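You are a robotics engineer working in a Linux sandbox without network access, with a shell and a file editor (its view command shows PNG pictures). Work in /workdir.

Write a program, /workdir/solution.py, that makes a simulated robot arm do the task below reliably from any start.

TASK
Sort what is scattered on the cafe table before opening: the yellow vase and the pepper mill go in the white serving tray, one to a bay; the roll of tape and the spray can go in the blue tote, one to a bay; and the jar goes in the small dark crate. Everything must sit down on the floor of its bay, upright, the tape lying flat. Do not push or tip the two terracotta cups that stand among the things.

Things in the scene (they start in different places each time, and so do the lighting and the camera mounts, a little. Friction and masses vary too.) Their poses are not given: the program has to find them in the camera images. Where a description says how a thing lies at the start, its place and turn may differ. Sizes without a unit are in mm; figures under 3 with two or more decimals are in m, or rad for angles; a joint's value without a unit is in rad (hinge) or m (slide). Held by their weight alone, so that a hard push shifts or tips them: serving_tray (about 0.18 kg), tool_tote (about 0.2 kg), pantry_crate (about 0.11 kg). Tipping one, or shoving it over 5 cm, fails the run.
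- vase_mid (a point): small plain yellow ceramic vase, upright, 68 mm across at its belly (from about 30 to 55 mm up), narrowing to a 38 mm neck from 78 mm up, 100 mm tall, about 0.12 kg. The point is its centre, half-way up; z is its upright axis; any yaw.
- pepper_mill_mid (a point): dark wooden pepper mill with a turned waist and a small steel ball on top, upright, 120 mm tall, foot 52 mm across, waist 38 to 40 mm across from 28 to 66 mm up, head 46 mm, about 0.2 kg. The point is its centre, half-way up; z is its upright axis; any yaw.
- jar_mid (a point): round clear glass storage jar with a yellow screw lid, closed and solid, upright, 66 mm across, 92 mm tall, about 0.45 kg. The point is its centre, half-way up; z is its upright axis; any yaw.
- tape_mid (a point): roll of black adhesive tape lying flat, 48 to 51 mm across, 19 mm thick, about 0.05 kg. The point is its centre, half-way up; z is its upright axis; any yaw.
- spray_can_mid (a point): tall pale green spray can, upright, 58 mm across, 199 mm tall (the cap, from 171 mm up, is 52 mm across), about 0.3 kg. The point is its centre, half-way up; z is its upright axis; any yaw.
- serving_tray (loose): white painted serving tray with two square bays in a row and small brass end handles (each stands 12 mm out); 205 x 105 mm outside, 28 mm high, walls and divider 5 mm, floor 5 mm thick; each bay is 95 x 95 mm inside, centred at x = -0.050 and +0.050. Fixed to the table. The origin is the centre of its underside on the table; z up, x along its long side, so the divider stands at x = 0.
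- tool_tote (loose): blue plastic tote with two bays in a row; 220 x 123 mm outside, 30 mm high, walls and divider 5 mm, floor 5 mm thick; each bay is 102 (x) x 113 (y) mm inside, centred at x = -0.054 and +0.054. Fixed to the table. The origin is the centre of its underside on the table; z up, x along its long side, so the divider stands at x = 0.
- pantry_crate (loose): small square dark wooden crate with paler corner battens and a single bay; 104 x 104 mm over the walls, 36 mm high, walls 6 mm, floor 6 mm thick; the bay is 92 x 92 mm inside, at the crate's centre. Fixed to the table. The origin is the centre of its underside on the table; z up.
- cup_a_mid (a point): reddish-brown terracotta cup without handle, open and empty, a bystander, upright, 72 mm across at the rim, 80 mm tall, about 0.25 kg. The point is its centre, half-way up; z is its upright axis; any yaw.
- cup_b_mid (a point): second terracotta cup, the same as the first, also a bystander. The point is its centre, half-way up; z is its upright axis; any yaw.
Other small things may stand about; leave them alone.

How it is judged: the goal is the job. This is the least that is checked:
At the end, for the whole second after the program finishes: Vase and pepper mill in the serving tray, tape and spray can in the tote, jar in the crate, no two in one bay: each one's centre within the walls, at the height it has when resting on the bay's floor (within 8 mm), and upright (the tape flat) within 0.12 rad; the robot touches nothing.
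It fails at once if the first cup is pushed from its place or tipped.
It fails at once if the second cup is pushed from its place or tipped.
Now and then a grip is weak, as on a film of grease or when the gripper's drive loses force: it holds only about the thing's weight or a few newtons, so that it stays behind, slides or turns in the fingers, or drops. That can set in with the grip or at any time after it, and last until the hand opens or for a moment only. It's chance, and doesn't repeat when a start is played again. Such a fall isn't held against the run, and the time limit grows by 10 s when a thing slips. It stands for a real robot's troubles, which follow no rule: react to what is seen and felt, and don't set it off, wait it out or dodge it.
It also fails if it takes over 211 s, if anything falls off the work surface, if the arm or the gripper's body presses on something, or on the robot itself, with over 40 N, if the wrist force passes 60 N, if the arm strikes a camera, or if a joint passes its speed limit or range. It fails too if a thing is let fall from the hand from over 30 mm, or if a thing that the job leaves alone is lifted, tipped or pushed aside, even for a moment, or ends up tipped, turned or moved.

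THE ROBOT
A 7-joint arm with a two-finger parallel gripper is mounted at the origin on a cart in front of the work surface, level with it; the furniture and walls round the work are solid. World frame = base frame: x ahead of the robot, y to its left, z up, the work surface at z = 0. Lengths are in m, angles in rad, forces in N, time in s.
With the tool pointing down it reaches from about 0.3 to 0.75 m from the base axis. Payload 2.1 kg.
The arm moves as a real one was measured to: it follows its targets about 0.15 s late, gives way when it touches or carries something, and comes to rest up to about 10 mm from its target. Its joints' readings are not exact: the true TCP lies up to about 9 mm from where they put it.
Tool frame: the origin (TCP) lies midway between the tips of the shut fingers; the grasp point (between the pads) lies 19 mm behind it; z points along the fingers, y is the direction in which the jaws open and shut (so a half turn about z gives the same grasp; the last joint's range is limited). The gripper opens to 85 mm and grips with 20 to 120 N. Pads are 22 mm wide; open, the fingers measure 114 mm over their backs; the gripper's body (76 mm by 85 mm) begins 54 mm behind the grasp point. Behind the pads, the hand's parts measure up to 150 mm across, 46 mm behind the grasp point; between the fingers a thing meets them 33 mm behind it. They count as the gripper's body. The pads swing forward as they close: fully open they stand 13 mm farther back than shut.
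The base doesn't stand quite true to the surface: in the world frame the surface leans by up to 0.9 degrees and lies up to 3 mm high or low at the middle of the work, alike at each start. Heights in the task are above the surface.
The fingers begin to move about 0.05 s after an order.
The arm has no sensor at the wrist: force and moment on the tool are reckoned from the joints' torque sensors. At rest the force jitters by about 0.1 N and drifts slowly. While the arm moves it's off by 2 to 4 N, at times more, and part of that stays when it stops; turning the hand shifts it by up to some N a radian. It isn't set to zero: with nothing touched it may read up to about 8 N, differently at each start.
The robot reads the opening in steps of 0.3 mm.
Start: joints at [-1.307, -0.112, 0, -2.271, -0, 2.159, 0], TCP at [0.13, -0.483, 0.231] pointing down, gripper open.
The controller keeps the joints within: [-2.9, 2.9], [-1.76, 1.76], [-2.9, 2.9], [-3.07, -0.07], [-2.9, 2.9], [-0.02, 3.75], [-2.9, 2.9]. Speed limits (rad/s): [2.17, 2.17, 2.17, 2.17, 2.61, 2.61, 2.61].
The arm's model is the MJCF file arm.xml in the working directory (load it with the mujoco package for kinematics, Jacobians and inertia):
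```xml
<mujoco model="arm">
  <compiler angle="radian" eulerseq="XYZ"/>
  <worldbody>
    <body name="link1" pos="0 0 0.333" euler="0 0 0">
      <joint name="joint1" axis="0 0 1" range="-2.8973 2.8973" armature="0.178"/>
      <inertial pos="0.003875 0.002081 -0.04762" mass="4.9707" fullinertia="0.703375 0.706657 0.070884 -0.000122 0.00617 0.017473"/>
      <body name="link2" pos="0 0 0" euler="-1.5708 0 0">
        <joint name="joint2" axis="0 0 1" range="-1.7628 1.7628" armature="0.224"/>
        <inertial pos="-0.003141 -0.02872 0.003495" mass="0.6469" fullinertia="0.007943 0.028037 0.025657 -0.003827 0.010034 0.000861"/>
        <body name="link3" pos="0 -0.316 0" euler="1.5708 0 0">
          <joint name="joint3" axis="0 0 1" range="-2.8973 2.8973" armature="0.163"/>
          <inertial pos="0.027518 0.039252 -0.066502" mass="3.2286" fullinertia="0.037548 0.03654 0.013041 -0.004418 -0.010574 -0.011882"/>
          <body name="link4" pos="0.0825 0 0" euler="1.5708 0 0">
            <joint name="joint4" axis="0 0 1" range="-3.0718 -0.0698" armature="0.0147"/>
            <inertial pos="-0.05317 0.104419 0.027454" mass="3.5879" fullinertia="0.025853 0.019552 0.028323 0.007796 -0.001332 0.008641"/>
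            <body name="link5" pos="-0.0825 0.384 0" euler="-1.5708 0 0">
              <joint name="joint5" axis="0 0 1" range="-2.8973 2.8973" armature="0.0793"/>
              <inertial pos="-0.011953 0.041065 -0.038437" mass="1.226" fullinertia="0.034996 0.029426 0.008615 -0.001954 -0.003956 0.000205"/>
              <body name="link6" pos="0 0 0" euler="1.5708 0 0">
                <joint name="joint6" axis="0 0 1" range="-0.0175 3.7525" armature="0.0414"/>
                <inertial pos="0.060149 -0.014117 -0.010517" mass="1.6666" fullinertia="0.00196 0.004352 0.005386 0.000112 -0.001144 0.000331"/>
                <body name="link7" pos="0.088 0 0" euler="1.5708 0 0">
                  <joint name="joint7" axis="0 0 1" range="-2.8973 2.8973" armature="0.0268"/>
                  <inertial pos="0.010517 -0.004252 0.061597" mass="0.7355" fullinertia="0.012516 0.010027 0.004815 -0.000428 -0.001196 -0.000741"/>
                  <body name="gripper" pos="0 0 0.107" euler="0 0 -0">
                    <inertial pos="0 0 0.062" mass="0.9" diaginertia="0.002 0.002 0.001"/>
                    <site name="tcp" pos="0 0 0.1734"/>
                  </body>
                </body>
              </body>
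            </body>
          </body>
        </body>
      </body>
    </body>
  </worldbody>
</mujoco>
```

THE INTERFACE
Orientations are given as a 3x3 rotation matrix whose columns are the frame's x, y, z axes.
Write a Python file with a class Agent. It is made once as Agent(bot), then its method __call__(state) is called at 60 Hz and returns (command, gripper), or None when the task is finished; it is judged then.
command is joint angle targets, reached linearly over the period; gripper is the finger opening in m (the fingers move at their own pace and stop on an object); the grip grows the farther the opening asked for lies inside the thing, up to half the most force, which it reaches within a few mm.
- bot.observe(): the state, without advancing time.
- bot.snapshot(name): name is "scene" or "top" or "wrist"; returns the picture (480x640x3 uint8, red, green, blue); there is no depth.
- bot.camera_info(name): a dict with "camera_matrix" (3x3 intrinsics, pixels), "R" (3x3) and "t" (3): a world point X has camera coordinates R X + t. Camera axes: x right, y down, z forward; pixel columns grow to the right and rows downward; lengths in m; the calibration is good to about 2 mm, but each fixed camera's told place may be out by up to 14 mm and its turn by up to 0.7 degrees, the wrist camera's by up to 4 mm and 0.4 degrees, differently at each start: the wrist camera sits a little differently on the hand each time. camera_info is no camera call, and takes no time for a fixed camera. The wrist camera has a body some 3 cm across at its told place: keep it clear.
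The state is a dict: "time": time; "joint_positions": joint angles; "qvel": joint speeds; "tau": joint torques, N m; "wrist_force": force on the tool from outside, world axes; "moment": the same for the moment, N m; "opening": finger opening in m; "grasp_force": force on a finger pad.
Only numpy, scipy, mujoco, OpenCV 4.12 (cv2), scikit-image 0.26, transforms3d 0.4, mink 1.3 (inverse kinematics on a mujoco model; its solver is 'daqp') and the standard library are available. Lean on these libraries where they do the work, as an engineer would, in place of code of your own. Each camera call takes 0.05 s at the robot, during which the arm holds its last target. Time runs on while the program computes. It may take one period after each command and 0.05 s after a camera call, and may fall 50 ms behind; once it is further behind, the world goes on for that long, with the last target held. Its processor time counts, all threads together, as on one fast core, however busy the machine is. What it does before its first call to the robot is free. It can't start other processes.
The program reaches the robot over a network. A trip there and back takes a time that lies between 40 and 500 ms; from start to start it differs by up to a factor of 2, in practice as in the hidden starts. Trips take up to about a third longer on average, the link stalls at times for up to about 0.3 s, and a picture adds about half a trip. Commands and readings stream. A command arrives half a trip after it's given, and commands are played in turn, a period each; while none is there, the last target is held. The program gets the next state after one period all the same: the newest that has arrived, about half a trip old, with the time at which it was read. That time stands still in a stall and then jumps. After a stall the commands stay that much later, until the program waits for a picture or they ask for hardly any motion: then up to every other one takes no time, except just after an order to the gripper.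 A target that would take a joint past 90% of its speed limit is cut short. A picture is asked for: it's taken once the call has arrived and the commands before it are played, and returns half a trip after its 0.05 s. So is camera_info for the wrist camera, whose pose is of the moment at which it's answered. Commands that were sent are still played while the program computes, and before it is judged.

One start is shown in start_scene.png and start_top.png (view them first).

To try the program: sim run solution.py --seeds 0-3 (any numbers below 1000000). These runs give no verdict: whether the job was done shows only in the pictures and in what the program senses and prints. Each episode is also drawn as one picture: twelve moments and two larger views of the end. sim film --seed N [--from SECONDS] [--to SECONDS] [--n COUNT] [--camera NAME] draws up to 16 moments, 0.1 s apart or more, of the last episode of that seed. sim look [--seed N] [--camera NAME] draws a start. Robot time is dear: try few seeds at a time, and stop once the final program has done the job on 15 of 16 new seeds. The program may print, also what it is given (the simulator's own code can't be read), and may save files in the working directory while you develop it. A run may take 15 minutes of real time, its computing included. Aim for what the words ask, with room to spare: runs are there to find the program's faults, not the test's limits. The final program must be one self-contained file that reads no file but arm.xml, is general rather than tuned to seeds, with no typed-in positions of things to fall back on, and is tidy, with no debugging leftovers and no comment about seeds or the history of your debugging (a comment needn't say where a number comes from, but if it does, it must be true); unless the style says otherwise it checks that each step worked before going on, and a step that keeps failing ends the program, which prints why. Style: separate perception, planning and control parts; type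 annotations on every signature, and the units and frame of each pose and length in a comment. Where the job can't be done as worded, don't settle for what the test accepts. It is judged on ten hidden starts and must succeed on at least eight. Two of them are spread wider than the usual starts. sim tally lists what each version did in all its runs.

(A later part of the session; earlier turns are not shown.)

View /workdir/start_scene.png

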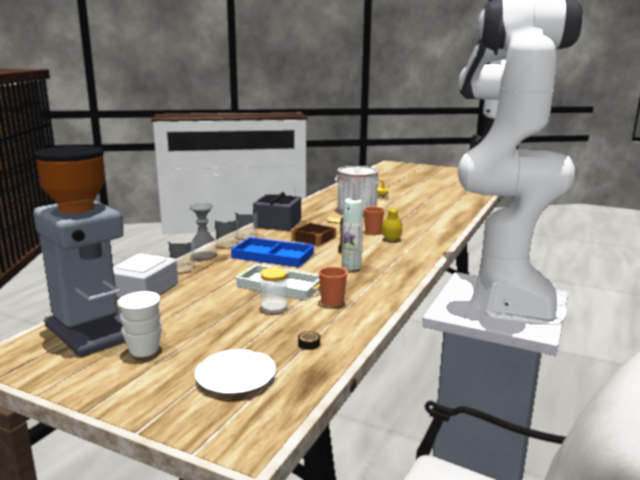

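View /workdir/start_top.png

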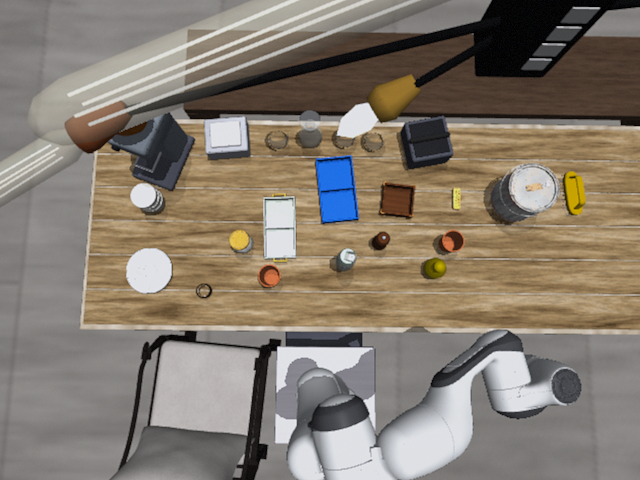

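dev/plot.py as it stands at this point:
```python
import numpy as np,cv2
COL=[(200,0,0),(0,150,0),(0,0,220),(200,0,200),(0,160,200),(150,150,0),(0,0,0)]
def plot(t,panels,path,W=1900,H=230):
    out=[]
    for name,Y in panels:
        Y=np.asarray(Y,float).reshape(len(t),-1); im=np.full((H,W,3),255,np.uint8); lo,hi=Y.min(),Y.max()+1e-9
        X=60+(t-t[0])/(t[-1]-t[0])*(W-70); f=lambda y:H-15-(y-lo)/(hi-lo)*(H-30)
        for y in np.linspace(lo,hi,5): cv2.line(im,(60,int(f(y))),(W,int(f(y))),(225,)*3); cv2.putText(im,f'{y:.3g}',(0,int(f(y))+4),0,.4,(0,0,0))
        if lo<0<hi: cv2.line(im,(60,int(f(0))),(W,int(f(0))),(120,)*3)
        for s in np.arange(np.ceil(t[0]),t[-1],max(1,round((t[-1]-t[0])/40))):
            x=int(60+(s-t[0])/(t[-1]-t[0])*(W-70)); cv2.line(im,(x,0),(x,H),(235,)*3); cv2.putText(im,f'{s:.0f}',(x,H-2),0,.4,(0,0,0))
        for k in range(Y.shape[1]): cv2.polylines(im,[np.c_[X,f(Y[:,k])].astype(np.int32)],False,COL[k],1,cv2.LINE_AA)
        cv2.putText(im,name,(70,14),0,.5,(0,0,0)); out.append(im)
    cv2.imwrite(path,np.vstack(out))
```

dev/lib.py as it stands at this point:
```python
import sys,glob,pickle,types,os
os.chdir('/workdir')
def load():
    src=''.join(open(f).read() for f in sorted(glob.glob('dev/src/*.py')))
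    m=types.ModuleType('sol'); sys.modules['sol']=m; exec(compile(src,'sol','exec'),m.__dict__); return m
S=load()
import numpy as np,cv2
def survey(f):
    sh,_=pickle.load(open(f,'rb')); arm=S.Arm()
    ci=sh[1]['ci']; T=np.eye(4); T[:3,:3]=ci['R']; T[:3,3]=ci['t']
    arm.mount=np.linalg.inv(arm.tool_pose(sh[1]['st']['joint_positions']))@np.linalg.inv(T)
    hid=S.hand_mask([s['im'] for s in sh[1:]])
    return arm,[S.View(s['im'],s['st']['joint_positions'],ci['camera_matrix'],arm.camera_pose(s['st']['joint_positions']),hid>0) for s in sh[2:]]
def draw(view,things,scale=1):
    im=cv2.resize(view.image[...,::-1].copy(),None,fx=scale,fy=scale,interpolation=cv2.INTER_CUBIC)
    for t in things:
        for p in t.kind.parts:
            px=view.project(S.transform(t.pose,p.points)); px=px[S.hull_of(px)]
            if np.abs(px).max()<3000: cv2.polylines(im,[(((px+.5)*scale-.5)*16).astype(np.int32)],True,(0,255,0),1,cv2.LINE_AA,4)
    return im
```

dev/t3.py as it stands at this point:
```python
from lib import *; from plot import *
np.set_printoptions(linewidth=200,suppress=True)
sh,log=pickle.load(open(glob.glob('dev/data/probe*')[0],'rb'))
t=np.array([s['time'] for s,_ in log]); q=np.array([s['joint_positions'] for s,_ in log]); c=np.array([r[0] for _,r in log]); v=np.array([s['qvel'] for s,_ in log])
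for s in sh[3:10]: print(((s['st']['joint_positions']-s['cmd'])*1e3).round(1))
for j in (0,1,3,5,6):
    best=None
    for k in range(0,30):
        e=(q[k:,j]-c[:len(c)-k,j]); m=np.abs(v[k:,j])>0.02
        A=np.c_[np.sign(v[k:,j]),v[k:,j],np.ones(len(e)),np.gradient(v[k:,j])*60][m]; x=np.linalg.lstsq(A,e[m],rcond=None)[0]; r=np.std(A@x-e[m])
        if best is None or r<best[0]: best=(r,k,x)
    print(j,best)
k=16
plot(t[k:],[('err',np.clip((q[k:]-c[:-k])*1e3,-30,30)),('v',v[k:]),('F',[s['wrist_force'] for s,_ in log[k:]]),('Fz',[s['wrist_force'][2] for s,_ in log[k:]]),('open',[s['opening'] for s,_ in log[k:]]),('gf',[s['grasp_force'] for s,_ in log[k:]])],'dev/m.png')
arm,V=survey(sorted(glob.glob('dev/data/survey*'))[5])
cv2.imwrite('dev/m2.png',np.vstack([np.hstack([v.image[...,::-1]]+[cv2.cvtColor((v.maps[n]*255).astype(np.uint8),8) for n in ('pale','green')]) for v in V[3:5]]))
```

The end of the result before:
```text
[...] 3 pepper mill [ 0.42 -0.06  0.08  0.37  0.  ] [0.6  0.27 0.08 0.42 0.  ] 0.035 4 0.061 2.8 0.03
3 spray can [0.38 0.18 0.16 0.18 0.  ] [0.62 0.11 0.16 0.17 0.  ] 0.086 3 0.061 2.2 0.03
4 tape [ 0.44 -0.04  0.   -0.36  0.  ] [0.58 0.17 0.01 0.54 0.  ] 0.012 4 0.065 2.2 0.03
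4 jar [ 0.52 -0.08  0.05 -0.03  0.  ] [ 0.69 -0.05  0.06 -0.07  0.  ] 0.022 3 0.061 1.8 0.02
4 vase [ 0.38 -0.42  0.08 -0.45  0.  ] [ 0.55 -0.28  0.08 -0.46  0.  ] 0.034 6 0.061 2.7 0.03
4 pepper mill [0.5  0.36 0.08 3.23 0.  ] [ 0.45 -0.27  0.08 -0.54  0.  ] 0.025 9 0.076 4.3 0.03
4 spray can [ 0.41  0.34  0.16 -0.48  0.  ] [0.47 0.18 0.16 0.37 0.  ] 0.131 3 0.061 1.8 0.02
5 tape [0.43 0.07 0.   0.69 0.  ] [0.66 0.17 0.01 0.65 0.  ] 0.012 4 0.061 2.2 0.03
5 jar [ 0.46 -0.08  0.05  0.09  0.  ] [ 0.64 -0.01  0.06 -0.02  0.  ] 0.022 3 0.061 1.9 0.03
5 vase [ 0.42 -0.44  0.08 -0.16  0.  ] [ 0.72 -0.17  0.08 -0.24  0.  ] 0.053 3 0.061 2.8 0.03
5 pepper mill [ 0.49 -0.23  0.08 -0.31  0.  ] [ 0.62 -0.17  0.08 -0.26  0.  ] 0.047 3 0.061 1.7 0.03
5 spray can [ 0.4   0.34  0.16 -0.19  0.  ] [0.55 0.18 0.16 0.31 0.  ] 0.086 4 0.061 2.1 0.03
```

```bash
cd /workdir; time sim run dev/logged.py --seeds 1-2
```

```text
seed 1: ran (152.88 s, 3.77 s of it while the program computed)
  peaks (forces smoothed over 0.04 s; joint_speed as a share of its limit): {'wrist_N': 8.91, 'joint_speed': 0.73}
  printed:
    delay 0.35
      15.5 s  DBG job tape [0.499 0.168 0.002 1.625 0.   ] [ 0.565 -0.15   0.007  0.651  0.   ] 0.013
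      19.6 s  DBG confirm tape 0.75 [-0.6  1.8  0. ]
      25.0 s  DBG at pick [-0.1 -0.2 -2.  -0.9 -0.1 -0.4]
      26.0 s  DBG grip 0.0459 61.5
      26.0 s  DBG route [[0.498, 0.17, 0.063, 1.625, 0.0], [0.6, 0.17, 0.063, 1.492, 0.0], [0.66, 0.11, 0.063, 1.314, 0.0], [0.66, -0.03, 0.063, 0.993, 0.0], [0.56, -0.13, 0.063, 0.698, 0.0], [0.565, -0.15, 0.063, 0.651, 0.0]]
      35.6 s  DBG touch -2.1 [-0.8  0.6  2.1  2.3 -0.3 -0.2]
      38.7 s  DBG confirm tape 0.76 [ 1.3 -2.4  0. ]
      38.7 s  the tape stands in the tote
      38.7 s  DBG job jar [0.497 0.07  0.052 0.4   0.   ] [0.629 0.175 0.058 0.272 0.   ] 0.022
      40.5 s  DBG confirm jar 0.86 [-1.2  0.9  0. ]
      44.3 s  DBG at pick [-0.3  0.1 -1.9  0.5 -0.1 -0.6]
      45.2 s  DBG grip 0.0641 65.5
      45.2 s  DBG route [[0.496, 0.071, 0.113, 0.4, 0.0], [0.52, 0.07, 0.113, 0.357, 0.0], [0.629, 0.175, 0.113, 0.272, 0.0]]
      53.1 s  DBG touch 2.6 [-0.7 -0.5 -2.6 -0.9  1.7  0.6]
      56.0 s  DBG confirm jar 0.86 [6.  0.3 0. ]
      56.0 s  the jar stands in the crate
      56.0 s  DBG job vase [0.466 0.259 0.08  3.108 0.   ] [0.734 0.019 0.085 0.026 0.   ] 0.022
      58.8 s  DBG confirm vase 0.82 [-0.   1.3  0. ]
      63.4 s  DBG at pick [ 1.1  0.9 -0.9  3.4 -8.1 -0.1]
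      64.4 s  DBG grip 0.0320 55.8
      64.4 s  DBG route [[0.466, 0.261, 0.154, 3.108, 0.0], [0.5, 0.23, 0.154, 2.759, 0.0], [0.5, 0.1, 0.154, 1.764, 0.0], [0.58, 0.02, 0.154, 0.938, 0.0], [0.734, 0.019, 0.154, 0.026, 0.0]]
      74.3 s  DBG touch 0.1 [-0.8 -0.1 -0.1  0.2  0.5  2.3]
      77.2 s  DBG confirm vase 0.82 [ 7.3 -1.1  0. ]
      77.2 s  the vase stands in the tray
      77.2 s  DBG job pepper mill [ 0.587 -0.297  0.078  0.051  0.   ] [0.635 0.008 0.083 0.012 0.   ] 0.055
      79.3 s  DBG confirm pepper mill 0.80 [0.2 2.7 0. ]
      83.0 s  DBG at pick [-1.1  0.7 -1.5  0.8 -0.4  1.2]
      83.9 s  DBG grip 0.0422 60.3
      83.9 s  DBG route [[0.587, -0.294, 0.139, 0.051, 0.0], [0.59, -0.03, 0.139, 0.043, 0.0], [0.635, 0.008, 0.139, 0.012, 0.0]]
      92.4 s  DBG touch 2.4 [-0.1 -0.1 -2.4 -1.   5.1 -0.1]
      95.2 s  DBG confirm pepper mill 0.21 [1.7 0.7 0. ]
      95.2 s  trouble with the pepper mill: it does not stand in its bay
     101.6 s  DBG search 0.71 [ 0.398 -0.245  0.082] [0.25 0.74 0.62]
     101.6 s  DBG job pepper mill [ 0.403 -0.228  0.094  1.251  0.785] [ 0.636  0.009  0.087  0.015 -0.112] 0.026
     109.7 s  DBG at pick [ 1.2 -0.9 -1.1 -1.   1.4 -0.8]
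     110.6 s  DBG grip 0.0339 0.0
     110.6 s  trouble with the pepper mill: the fingers closed to 34 mm
     119.7 s  DBG search 0.72 [ 0.285 -0.051  0.136] [ 0.07 -0.18  0.98]
     119.7 s  DBG job pepper mill [ 0.287 -0.055  0.156 -1.221  0.195] [0.632 0.007 0.086 0.012 0.   ] 0.058
     124.1 s  DBG at pick [-0.7  1.4 -1.1 -2.9 -5.3  1. ]
     125.1 s  DBG grip 0.0339 0.0
     125.1 s  trouble with the pepper mill: the fingers closed to 34 mm
     132.7 s  DBG search 0.75 [0.663 0.005 0.015] [-0.98  0.    0.18]
     132.7 s  DBG job spray can [ 0.377  0.23   0.156 -0.232  0.   ] [ 0.457 -0.146  0.161 -0.308  0.   ] 0.105
     135.4 s  DBG confirm spray can 0.58 [-0.7 -0.6  0. ]
     138.1 s  DBG at pick [-0.3  0.4 -1.1  1.4  2.6 -0.8]
     139.0 s  DBG grip 0.0486 61.7
     139.0 s  DBG route [[0.376, 0.229, 0.217, -0.232, 0.0], [0.46, 0.08, 0.217, -0.271, 0.0], [0.457, -0.146, 0.217, -0.308, 0.0]]
     147.9 s  DBG touch -0.7 [-1.1  0.8  0.7  3.9  7.2 -0.3]
     150.6 s  DBG confirm spray can 0.77 [ 5.3 -3.   0. ]
     150.6 s  the spray can stands in the tote
     150.6 s  giving up: no free way to move the pepper mill
    dev/data/run_1799223163591.pkl [-0.1, 2.8, -4.0, -6.9, 10.5, -7.0, -10.7, 0.6, -3.6, 1.1, 2.4, -2.9, -1.8, 0.1, 2.5, -6.7]
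seed 2: ran (124.56 s, 1.94 s of it while the program computed)
  peaks (forces smoothed over 0.04 s; joint_speed as a share of its limit): {'wrist_N': 10.45, 'joint_speed': 0.73}
  printed:
    delay 0.3833
      16.9 s  DBG job tape [0.406 0.336 0.002 0.432 0.   ] [0.721 0.093 0.007 0.518 0.   ] 0.010
      21.8 s  DBG confirm tape 0.68 [-1.6  0.7  0. ]
      27.7 s  DBG at pick [-1.1 -0.8 -1.4 -1.3  0.9 -2.3]
      28.7 s  DBG grip 0.0462 61.5
      28.7 s  DBG route [[0.404, 0.337, 0.095, 0.432, 0.0], [0.5, 0.34, 0.095, 0.478, 0.0], [0.61, 0.23, 0.095, 0.474, 0.0], [0.61, 0.2, 0.095, 0.475, 0.0], [0.721, 0.093, 0.095, 0.518, 0.0]]
      39.9 s  DBG touch -2.4 [-0.7 -0.3  2.4 -1.2  3.8  0.9]
      43.1 s  DBG confirm tape 0.63 [ 0.2 -4.4  0. ]
      43.1 s  the tape stands in the tote
      43.1 s  DBG job jar [ 0.356 -0.273  0.052 -0.264  0.   ] [ 0.618 -0.18   0.058 -0.283  0.   ] 0.022
      46.0 s  DBG confirm jar 0.84 [-0.5  1.2  0. ]
      50.8 s  DBG at pick [ 1.  -0.5  0.2 -3.1 -4.   4.2]
      51.7 s  DBG grip 0.0662 65.8
      51.7 s  DBG route [[0.356, -0.272, 0.113, -0.264, 0.0], [0.41, -0.23, 0.113, -0.213, 0.0], [0.44, -0.23, 0.113, -0.223, 0.0], [0.48, -0.21, 0.113, -0.213, 0.0], [0.59, -0.21, 0.113, -0.288, 0.0], [0.618, -0.18, 0.113, -0.283, 0.0]]
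      61.4 s  DBG touch 1.7 [-1.3  0.7 -1.7  2.8  0.7  1.6]
      64.4 s  DBG confirm jar 0.86 [ 4.8 -3.7  0. ]
      64.4 s  the jar stands in the crate
      64.4 s  DBG job vase [ 0.528 -0.035  0.08  -0.197  0.   ] [0.698 0.259 0.085 0.355 0.   ] 0.050
      66.3 s  DBG confirm vase 0.82 [-1.3  1.2  0. ]
      69.0 s  DBG at pick [-0.   0.5 -1.7  2.2 -3.3  0.3]
      70.0 s  DBG grip 0.0310 55.2
      70.0 s  DBG route [[0.527, -0.034, 0.141, -0.197, 0.0], [0.63, 0.07, 0.141, 0.033, 0.0], [0.64, 0.2, 0.141, 0.273, 0.0], [0.698, 0.259, 0.141, 0.355, 0.0]]
      79.6 s  DBG touch 2.4 [-1.5 -0.4 -2.4 -1.6  5.3 -6. ]
      82.7 s  DBG confirm vase 0.82 [ 4.4 -0.8  0. ]
      82.7 s  the vase stands in the tray
      82.7 s  DBG job pepper mill [ 0.42  -0.063  0.078  0.372  0.   ] [0.599 0.271 0.083 0.425 0.   ] 0.038
      85.5 s  DBG confirm pepper mill 0.81 [-0.6  1.1  0. ]
      90.2 s  DBG at pick [ 1.2 -0.  -0.8  0.9 -6.5  4.2]
      91.2 s  DBG grip 0.0422 60.7
      91.2 s  DBG route [[0.42, -0.062, 0.139, 0.372, 0.0], [0.57, 0.09, 0.139, 0.402, 0.0], [0.57, 0.24, 0.139, 0.452, 0.0], [0.599, 0.271, 0.139, 0.425, 0.0]]
     101.0 s  DBG touch 2.3 [-0.5  0.6 -2.3  2.2  4.7 -1. ]
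     104.0 s  DBG confirm pepper mill 0.80 [ 1.8 -1.1  0. ]
     104.0 s  the pepper mill stands in the tray
     104.0 s  DBG job spray can [0.383 0.182 0.156 0.185 0.   ] [0.614 0.107 0.161 0.173 0.   ] 0.086
     106.4 s  DBG confirm spray can 0.78 [4.1 1.8 0. ]
     109.3 s  DBG at pick [-0.5 -0.6 -1.8  1.7 -5.9  3.2]
     110.3 s  DBG grip 0.0483 61.3
     110.3 s  DBG route [[0.387, 0.184, 0.217, 0.185, 0.0], [0.46, 0.11, 0.217, 0.08, 0.0], [0.614, 0.107, 0.217, 0.173, 0.0]]
     119.5 s  DBG touch 2.6 [-0.7  0.3 -2.6  1.6  5.2 -1.2]
     122.3 s  DBG confirm spray can 0.80 [ 2.4 -0.9  0. ]
     122.3 s  the spray can stands in the tote
     122.3 s  done: all five things stand in their bays
    dev/data/run_1799223145526.pkl [0.1, 4.3, -4.7, -6.8, 12.2, -7.3, -14.3, 0.6, -9.0, -0.9, -0.8, -4.1, -2.3, -0.8, -0.6, -9.7]
seed 1 drawn, picture: /workdir/pics/film_9_1.png
seed 2 drawn, picture: /workdir/pics/film_9_2.png
2 run

real	2m12.296s
user	0m0.024s
sys	0m0.004s
```

View /workdir/pics/film_9_1.png

```bash
cd /workdir; cat >> dev/lib.py <<'EOF'
KINDS={k.name:k for k in S.CONTAINERS+S.TO_SORT+(S.CUP,)}
class Run:
    def __init__(s,f):
        if not os.path.exists(f): f=glob.glob(f'dev/data/run_*{f}*')[0]
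        d=pickle.load(open(f,'rb')); s.__dict__.update(d); s.arm=S.Arm(); s.arm.calibration=s.cal; s.arm.mount=s.mount
    def view(s,i):
        t,im,q,o,th=s.pics[i]; return S.View(im,q,s.K,s.arm.camera_pose(q),s.hidden)
    def things(s,i): return [S.Thing(KINDS[n],p) for n,p in s.pics[i][4]]
    def sheet(s,idx,path,cols=4,scale=.75,over=True):
        L=[]
        for i in idx:
            im=draw(s.view(i),s.things(min(i+1,len(s.pics)-1)) if over else [],scale); cv2.putText(im,f'{i} {s.pics[i][0]:.1f}',(5,18),0,.6,(0,0,255),2); L.append(im)
        while len(L)%cols: L.append(L[0]*0)
        cv2.imwrite(path,np.vstack([np.hstack(L[i:i+cols]) for i in range(0,len(L),cols)]))
    def plot(s,t0,t1,path):
        from plot import plot
        L=[l for l in s.log if t0<=l[0]['time']<=t1]; t=np.array([l[0]['time'] for l in L])
        P=[s.arm.tool_pose(l[0]['joint_positions']) for l in L]; G=[s.arm.tool_pose(l[2]) for l in L]; E=np.array([S.pose_error(g,p) for g,p in zip(G,P)])*1e3; T=np.array([l[3] for l in L])*1e3
        plot(t,[('z',[(p[2,3],g[2,3]) for p,g in zip(P,G)]),('err',np.clip(E[:,:3],-10,10)),('rot',np.clip(E[:,3:],-40,40)),('trim',T),('F',[l[0]['wrist_force'] for l in L]),('open',[(l[0]['opening'],l[1][1]) for l in L]),('gf',[l[0]['grasp_force'] for l in L])],path,H=200)
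EOF
cd dev; python -c "
from lib import *
r=Run('3163591'); r.sheet(range(8,28),'dev/m.png'); r.plot(15,57,'dev/m2.png')"
```

View /workdir/dev/m.png

View /workdir/dev/m2.png

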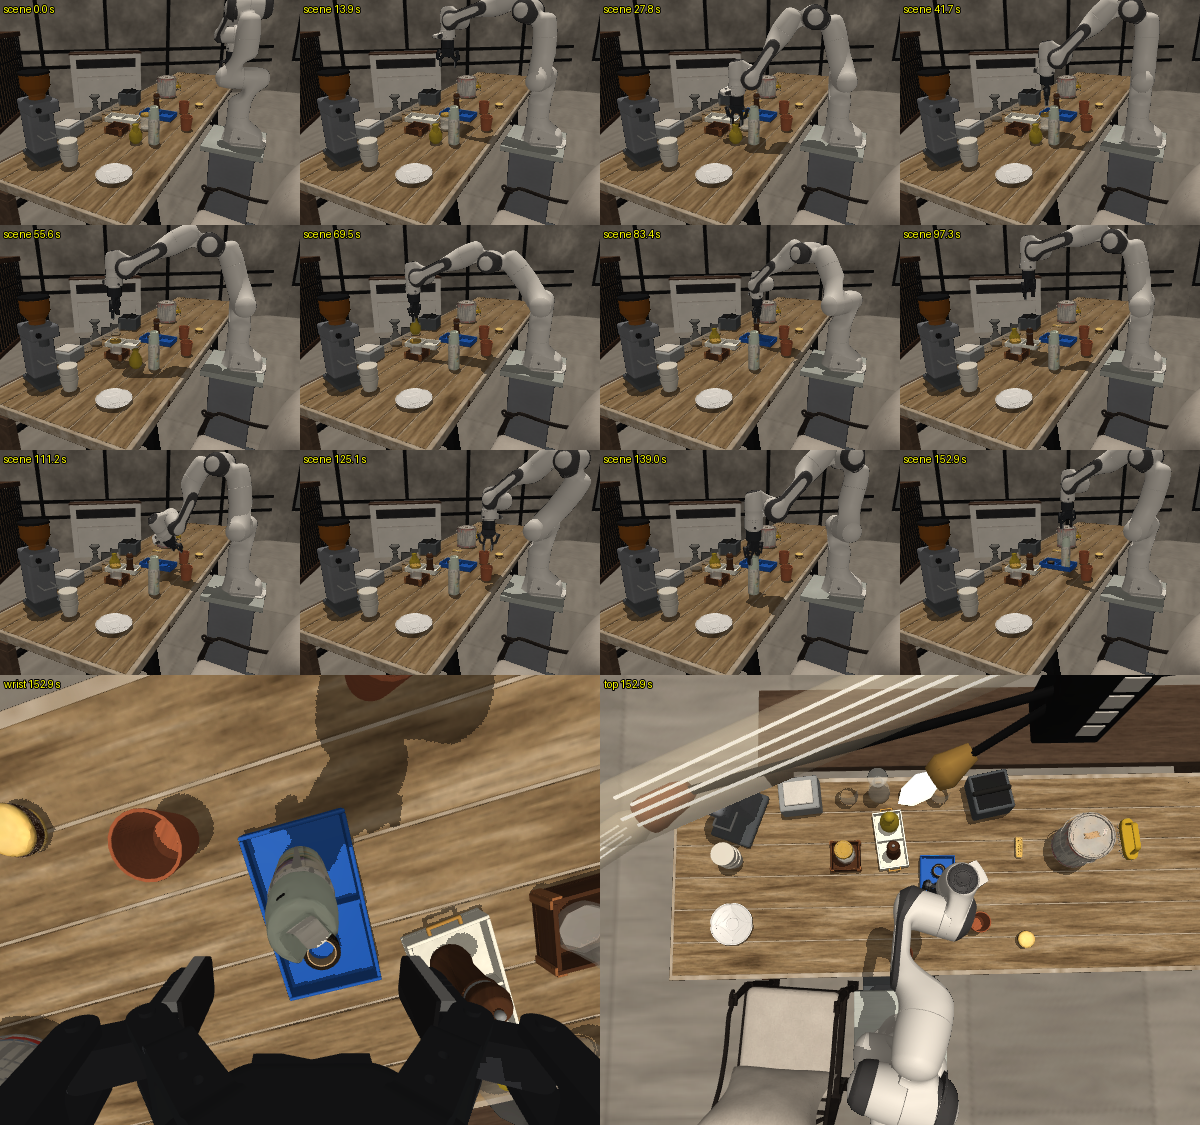

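```text
Traceback (most recent call last):
  File "<string>", line 3, in <module>
    r=Run('3163591'); r.sheet(range(8,28),'dev/m.png'); r.plot(15,57,'dev/m2.png')
                                                        ~~~~~~^^^^^^^^^^^^^^^^^^^^
  File "/workdir/dev/lib.py", line 36, in plot
    from plot import plot
ModuleNotFoundError: No module named 'plot'
```

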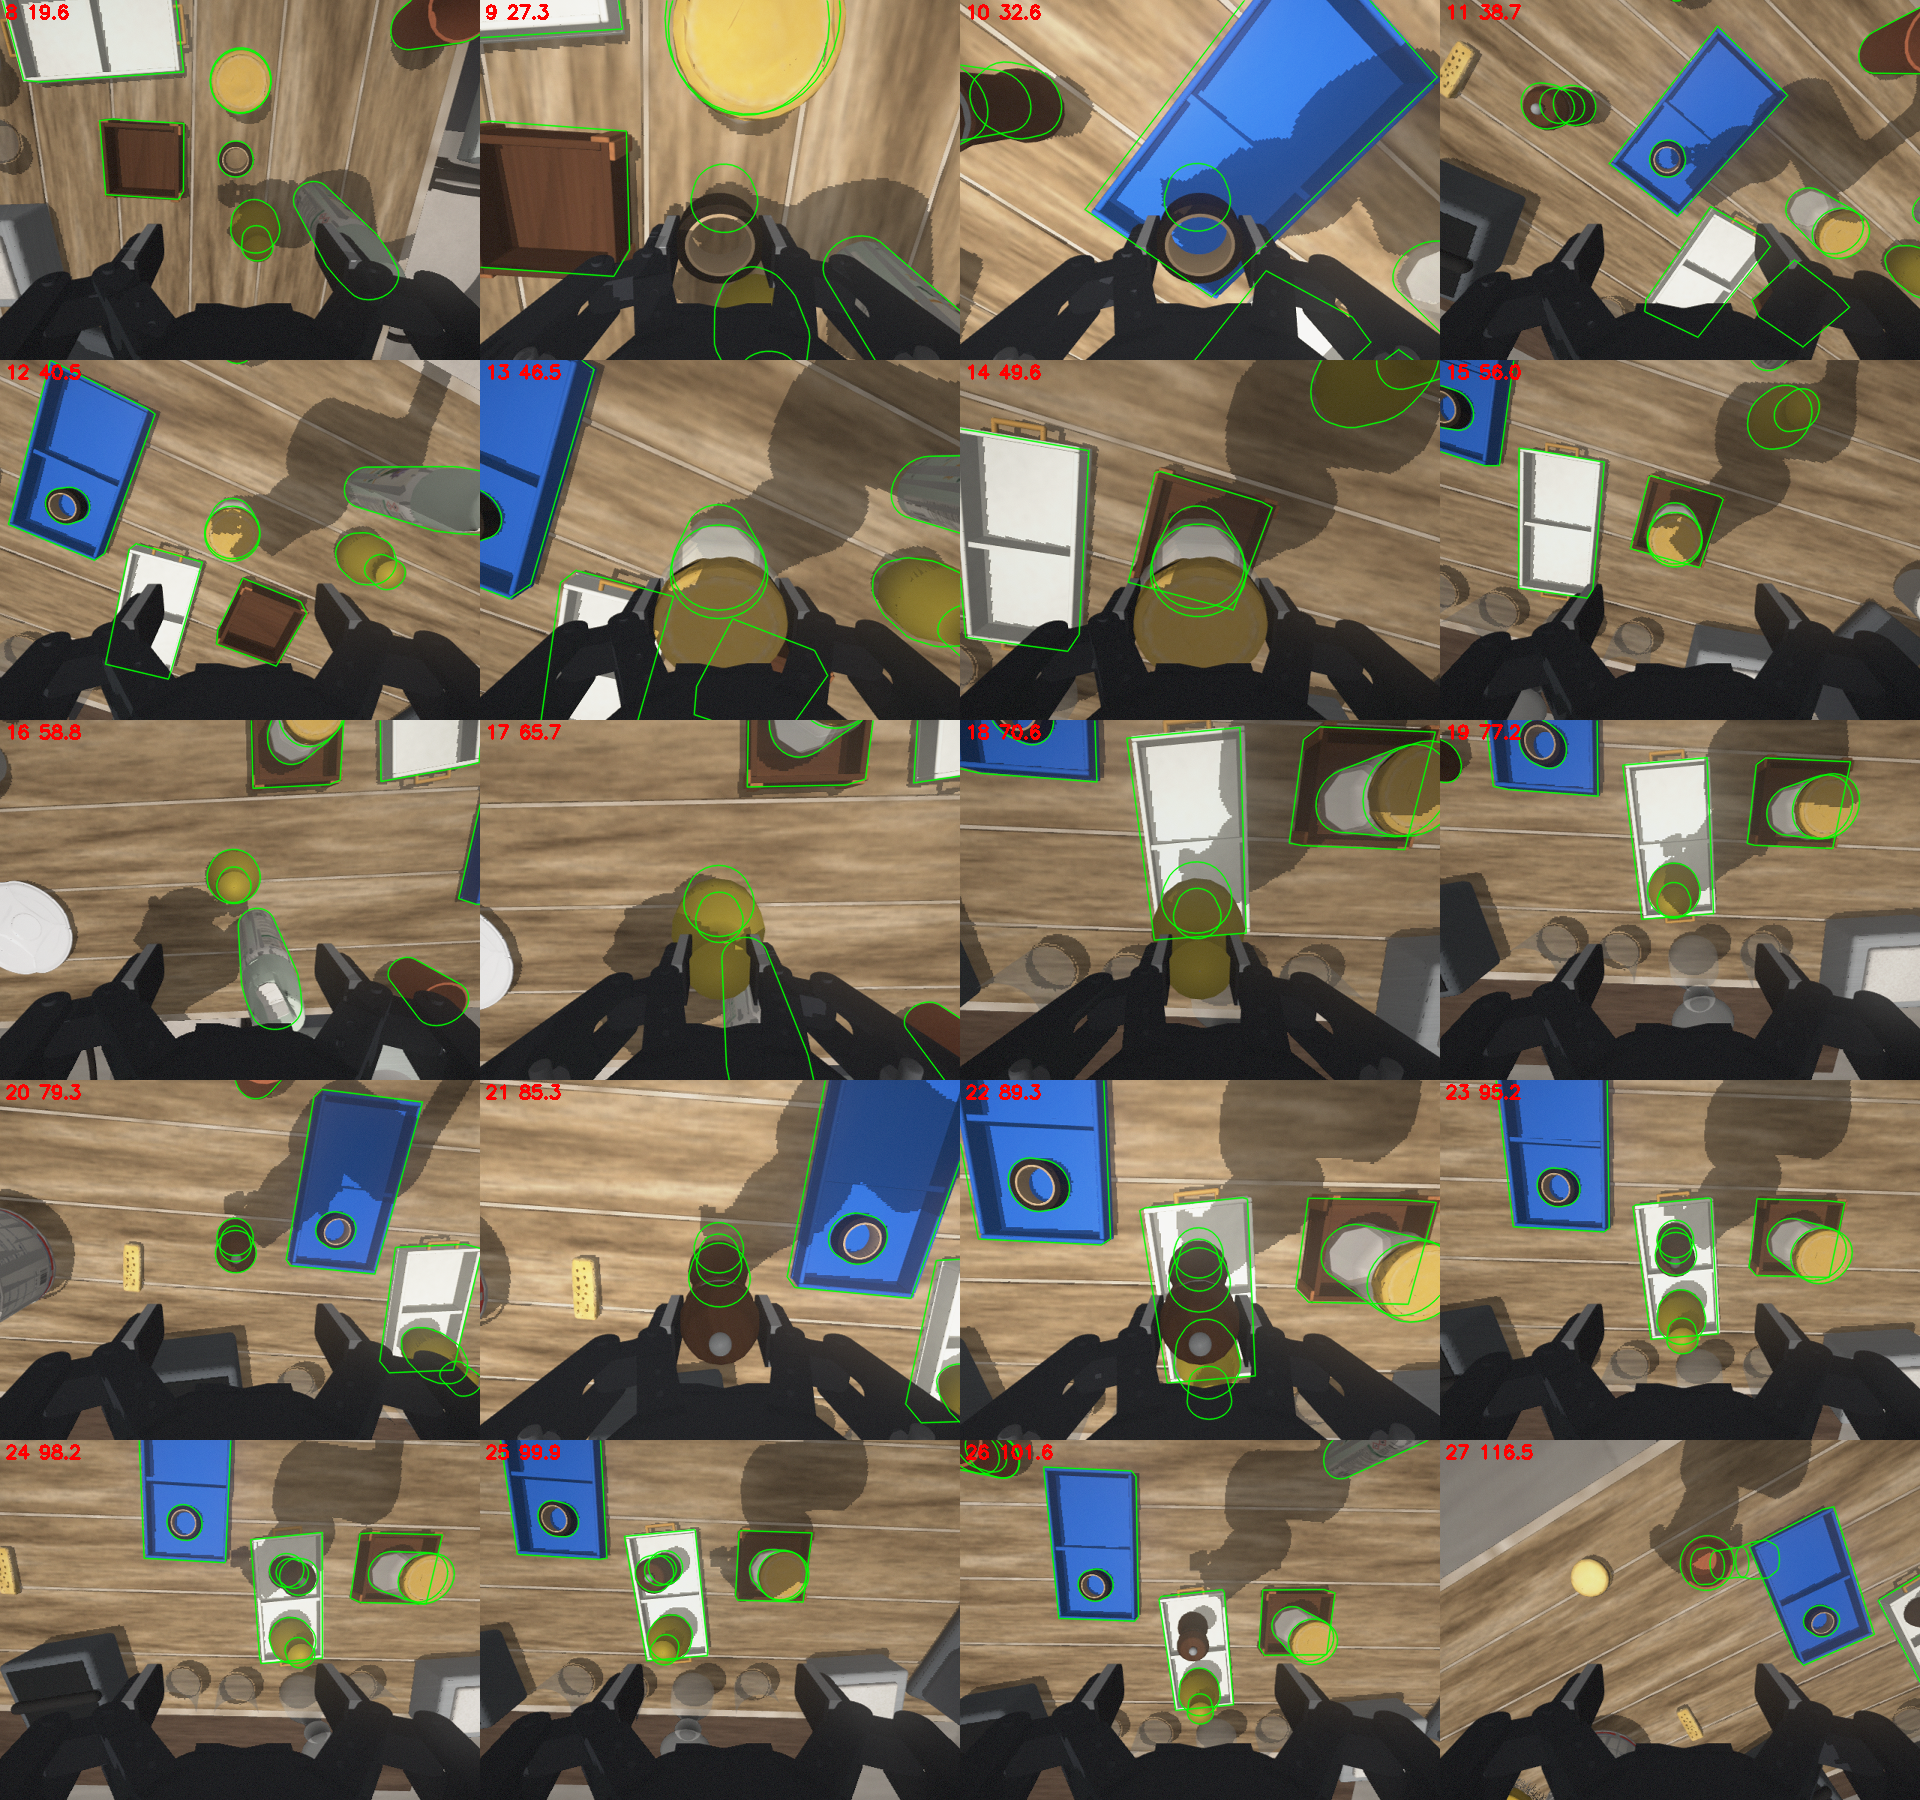

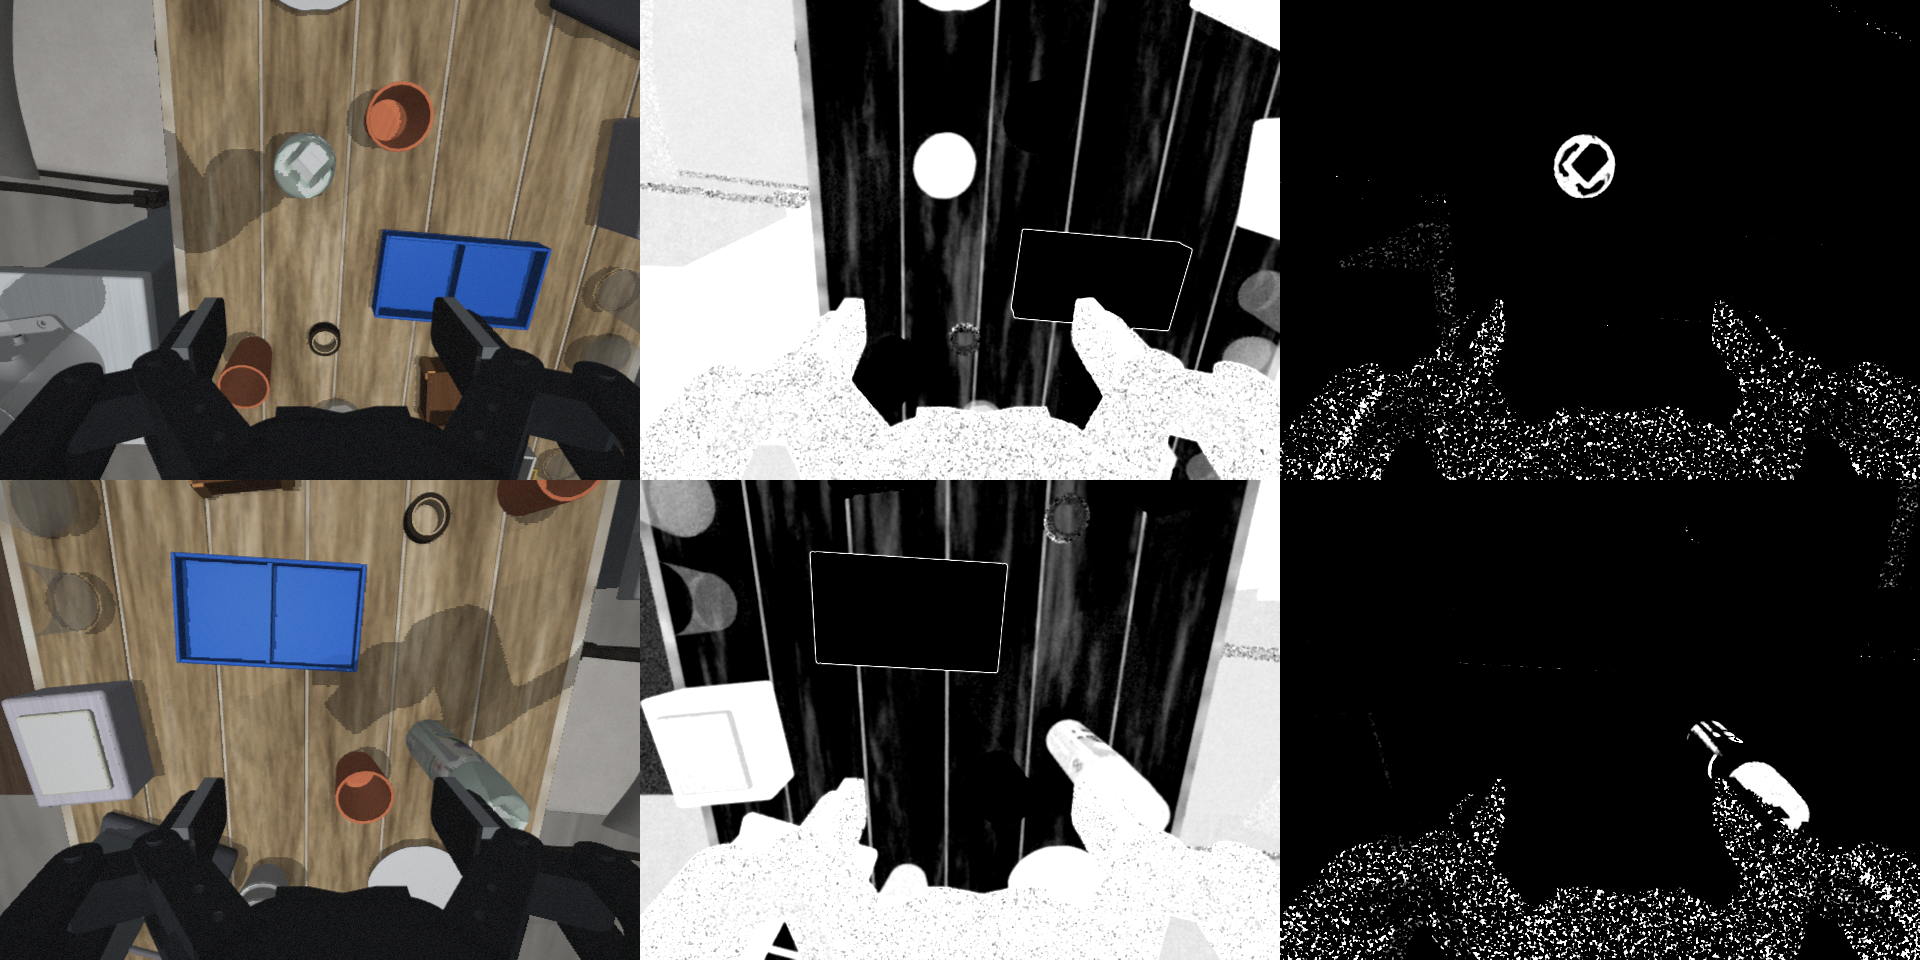

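```bash
cd /workdir; export PYTHONPATH=/workdir/dev OMP_NUM_THREADS=1; cat > dev/t6.py <<'EOF'
from lib import *
np.set_printoptions(linewidth=220,suppress=True,precision=1)
for name in ('3163591','3145526'):
  r=Run(name); t=np.array([l[0]['time'] for l in r.log]); Q=np.array([l[0]['joint_positions'] for l in r.log])
  T0=r.things(8)
  for i in range(min(28,len(r.pics))):
    v=r.view(i); T=r.things(max(i,8)); 
    st=[x for x in T if x.kind.bays or x.kind is S.CUP or i<8]
    for reach in (14,6,3):
        E=[(x,e) for x in st if len((e:=S.find_outline(x,v,reach,T)).points)>10]
        if not E: break
        f=lambda s: np.concatenate([e.misses(v.project(S.transform(x.pose,e.points),S.make_pose(s)@v.pose)) for x,e in E])
        v.pose=S.make_pose(S.robust_step(f,3,np.tile([0,.02],(3,1)),reach/3))@v.pose
    k=np.searchsorted(t,r.pics[i][0]); play=np.zeros(7)
    for d in np.diff(Q[:k],axis=0): play=np.clip(play+d/0.003,-1,1)
    p=r.arm.tool_pose(v.joints)
    print(i,(p[:3,3]*1e3).round(),round(S.heading(p),1),'err',(v.pose[:3,3]-r.arm.camera_pose(v.joints)[:3,3])*1e3,sum(len(e.points) for _,e in E),play)
r=Run('3163591'); r.plot(15,57,'dev/m2.png')
EOF
python dev/t6.py
```

View /workdir/dev/m2.png

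```text
Traceback (most recent call last):
  File "/workdir/dev/t6.py", line 1, in <module>
    from lib import *
  File "/workdir/dev/lib.py", line 6, in <module>
    S=load()
  File "/workdir/dev/lib.py", line 5, in load
    m=types.ModuleType('sol'); sys.modules['sol']=m; exec(compile(src,'sol','exec'),m.__dict__); return m
                                                     ~~~~^^^^^^^^^^^^^^^^^^^^^^^^^^^^^^^^^^^^^^
  File "sol", line 23, in <module>
ModuleNotFoundError: No module named 'cv2'
```

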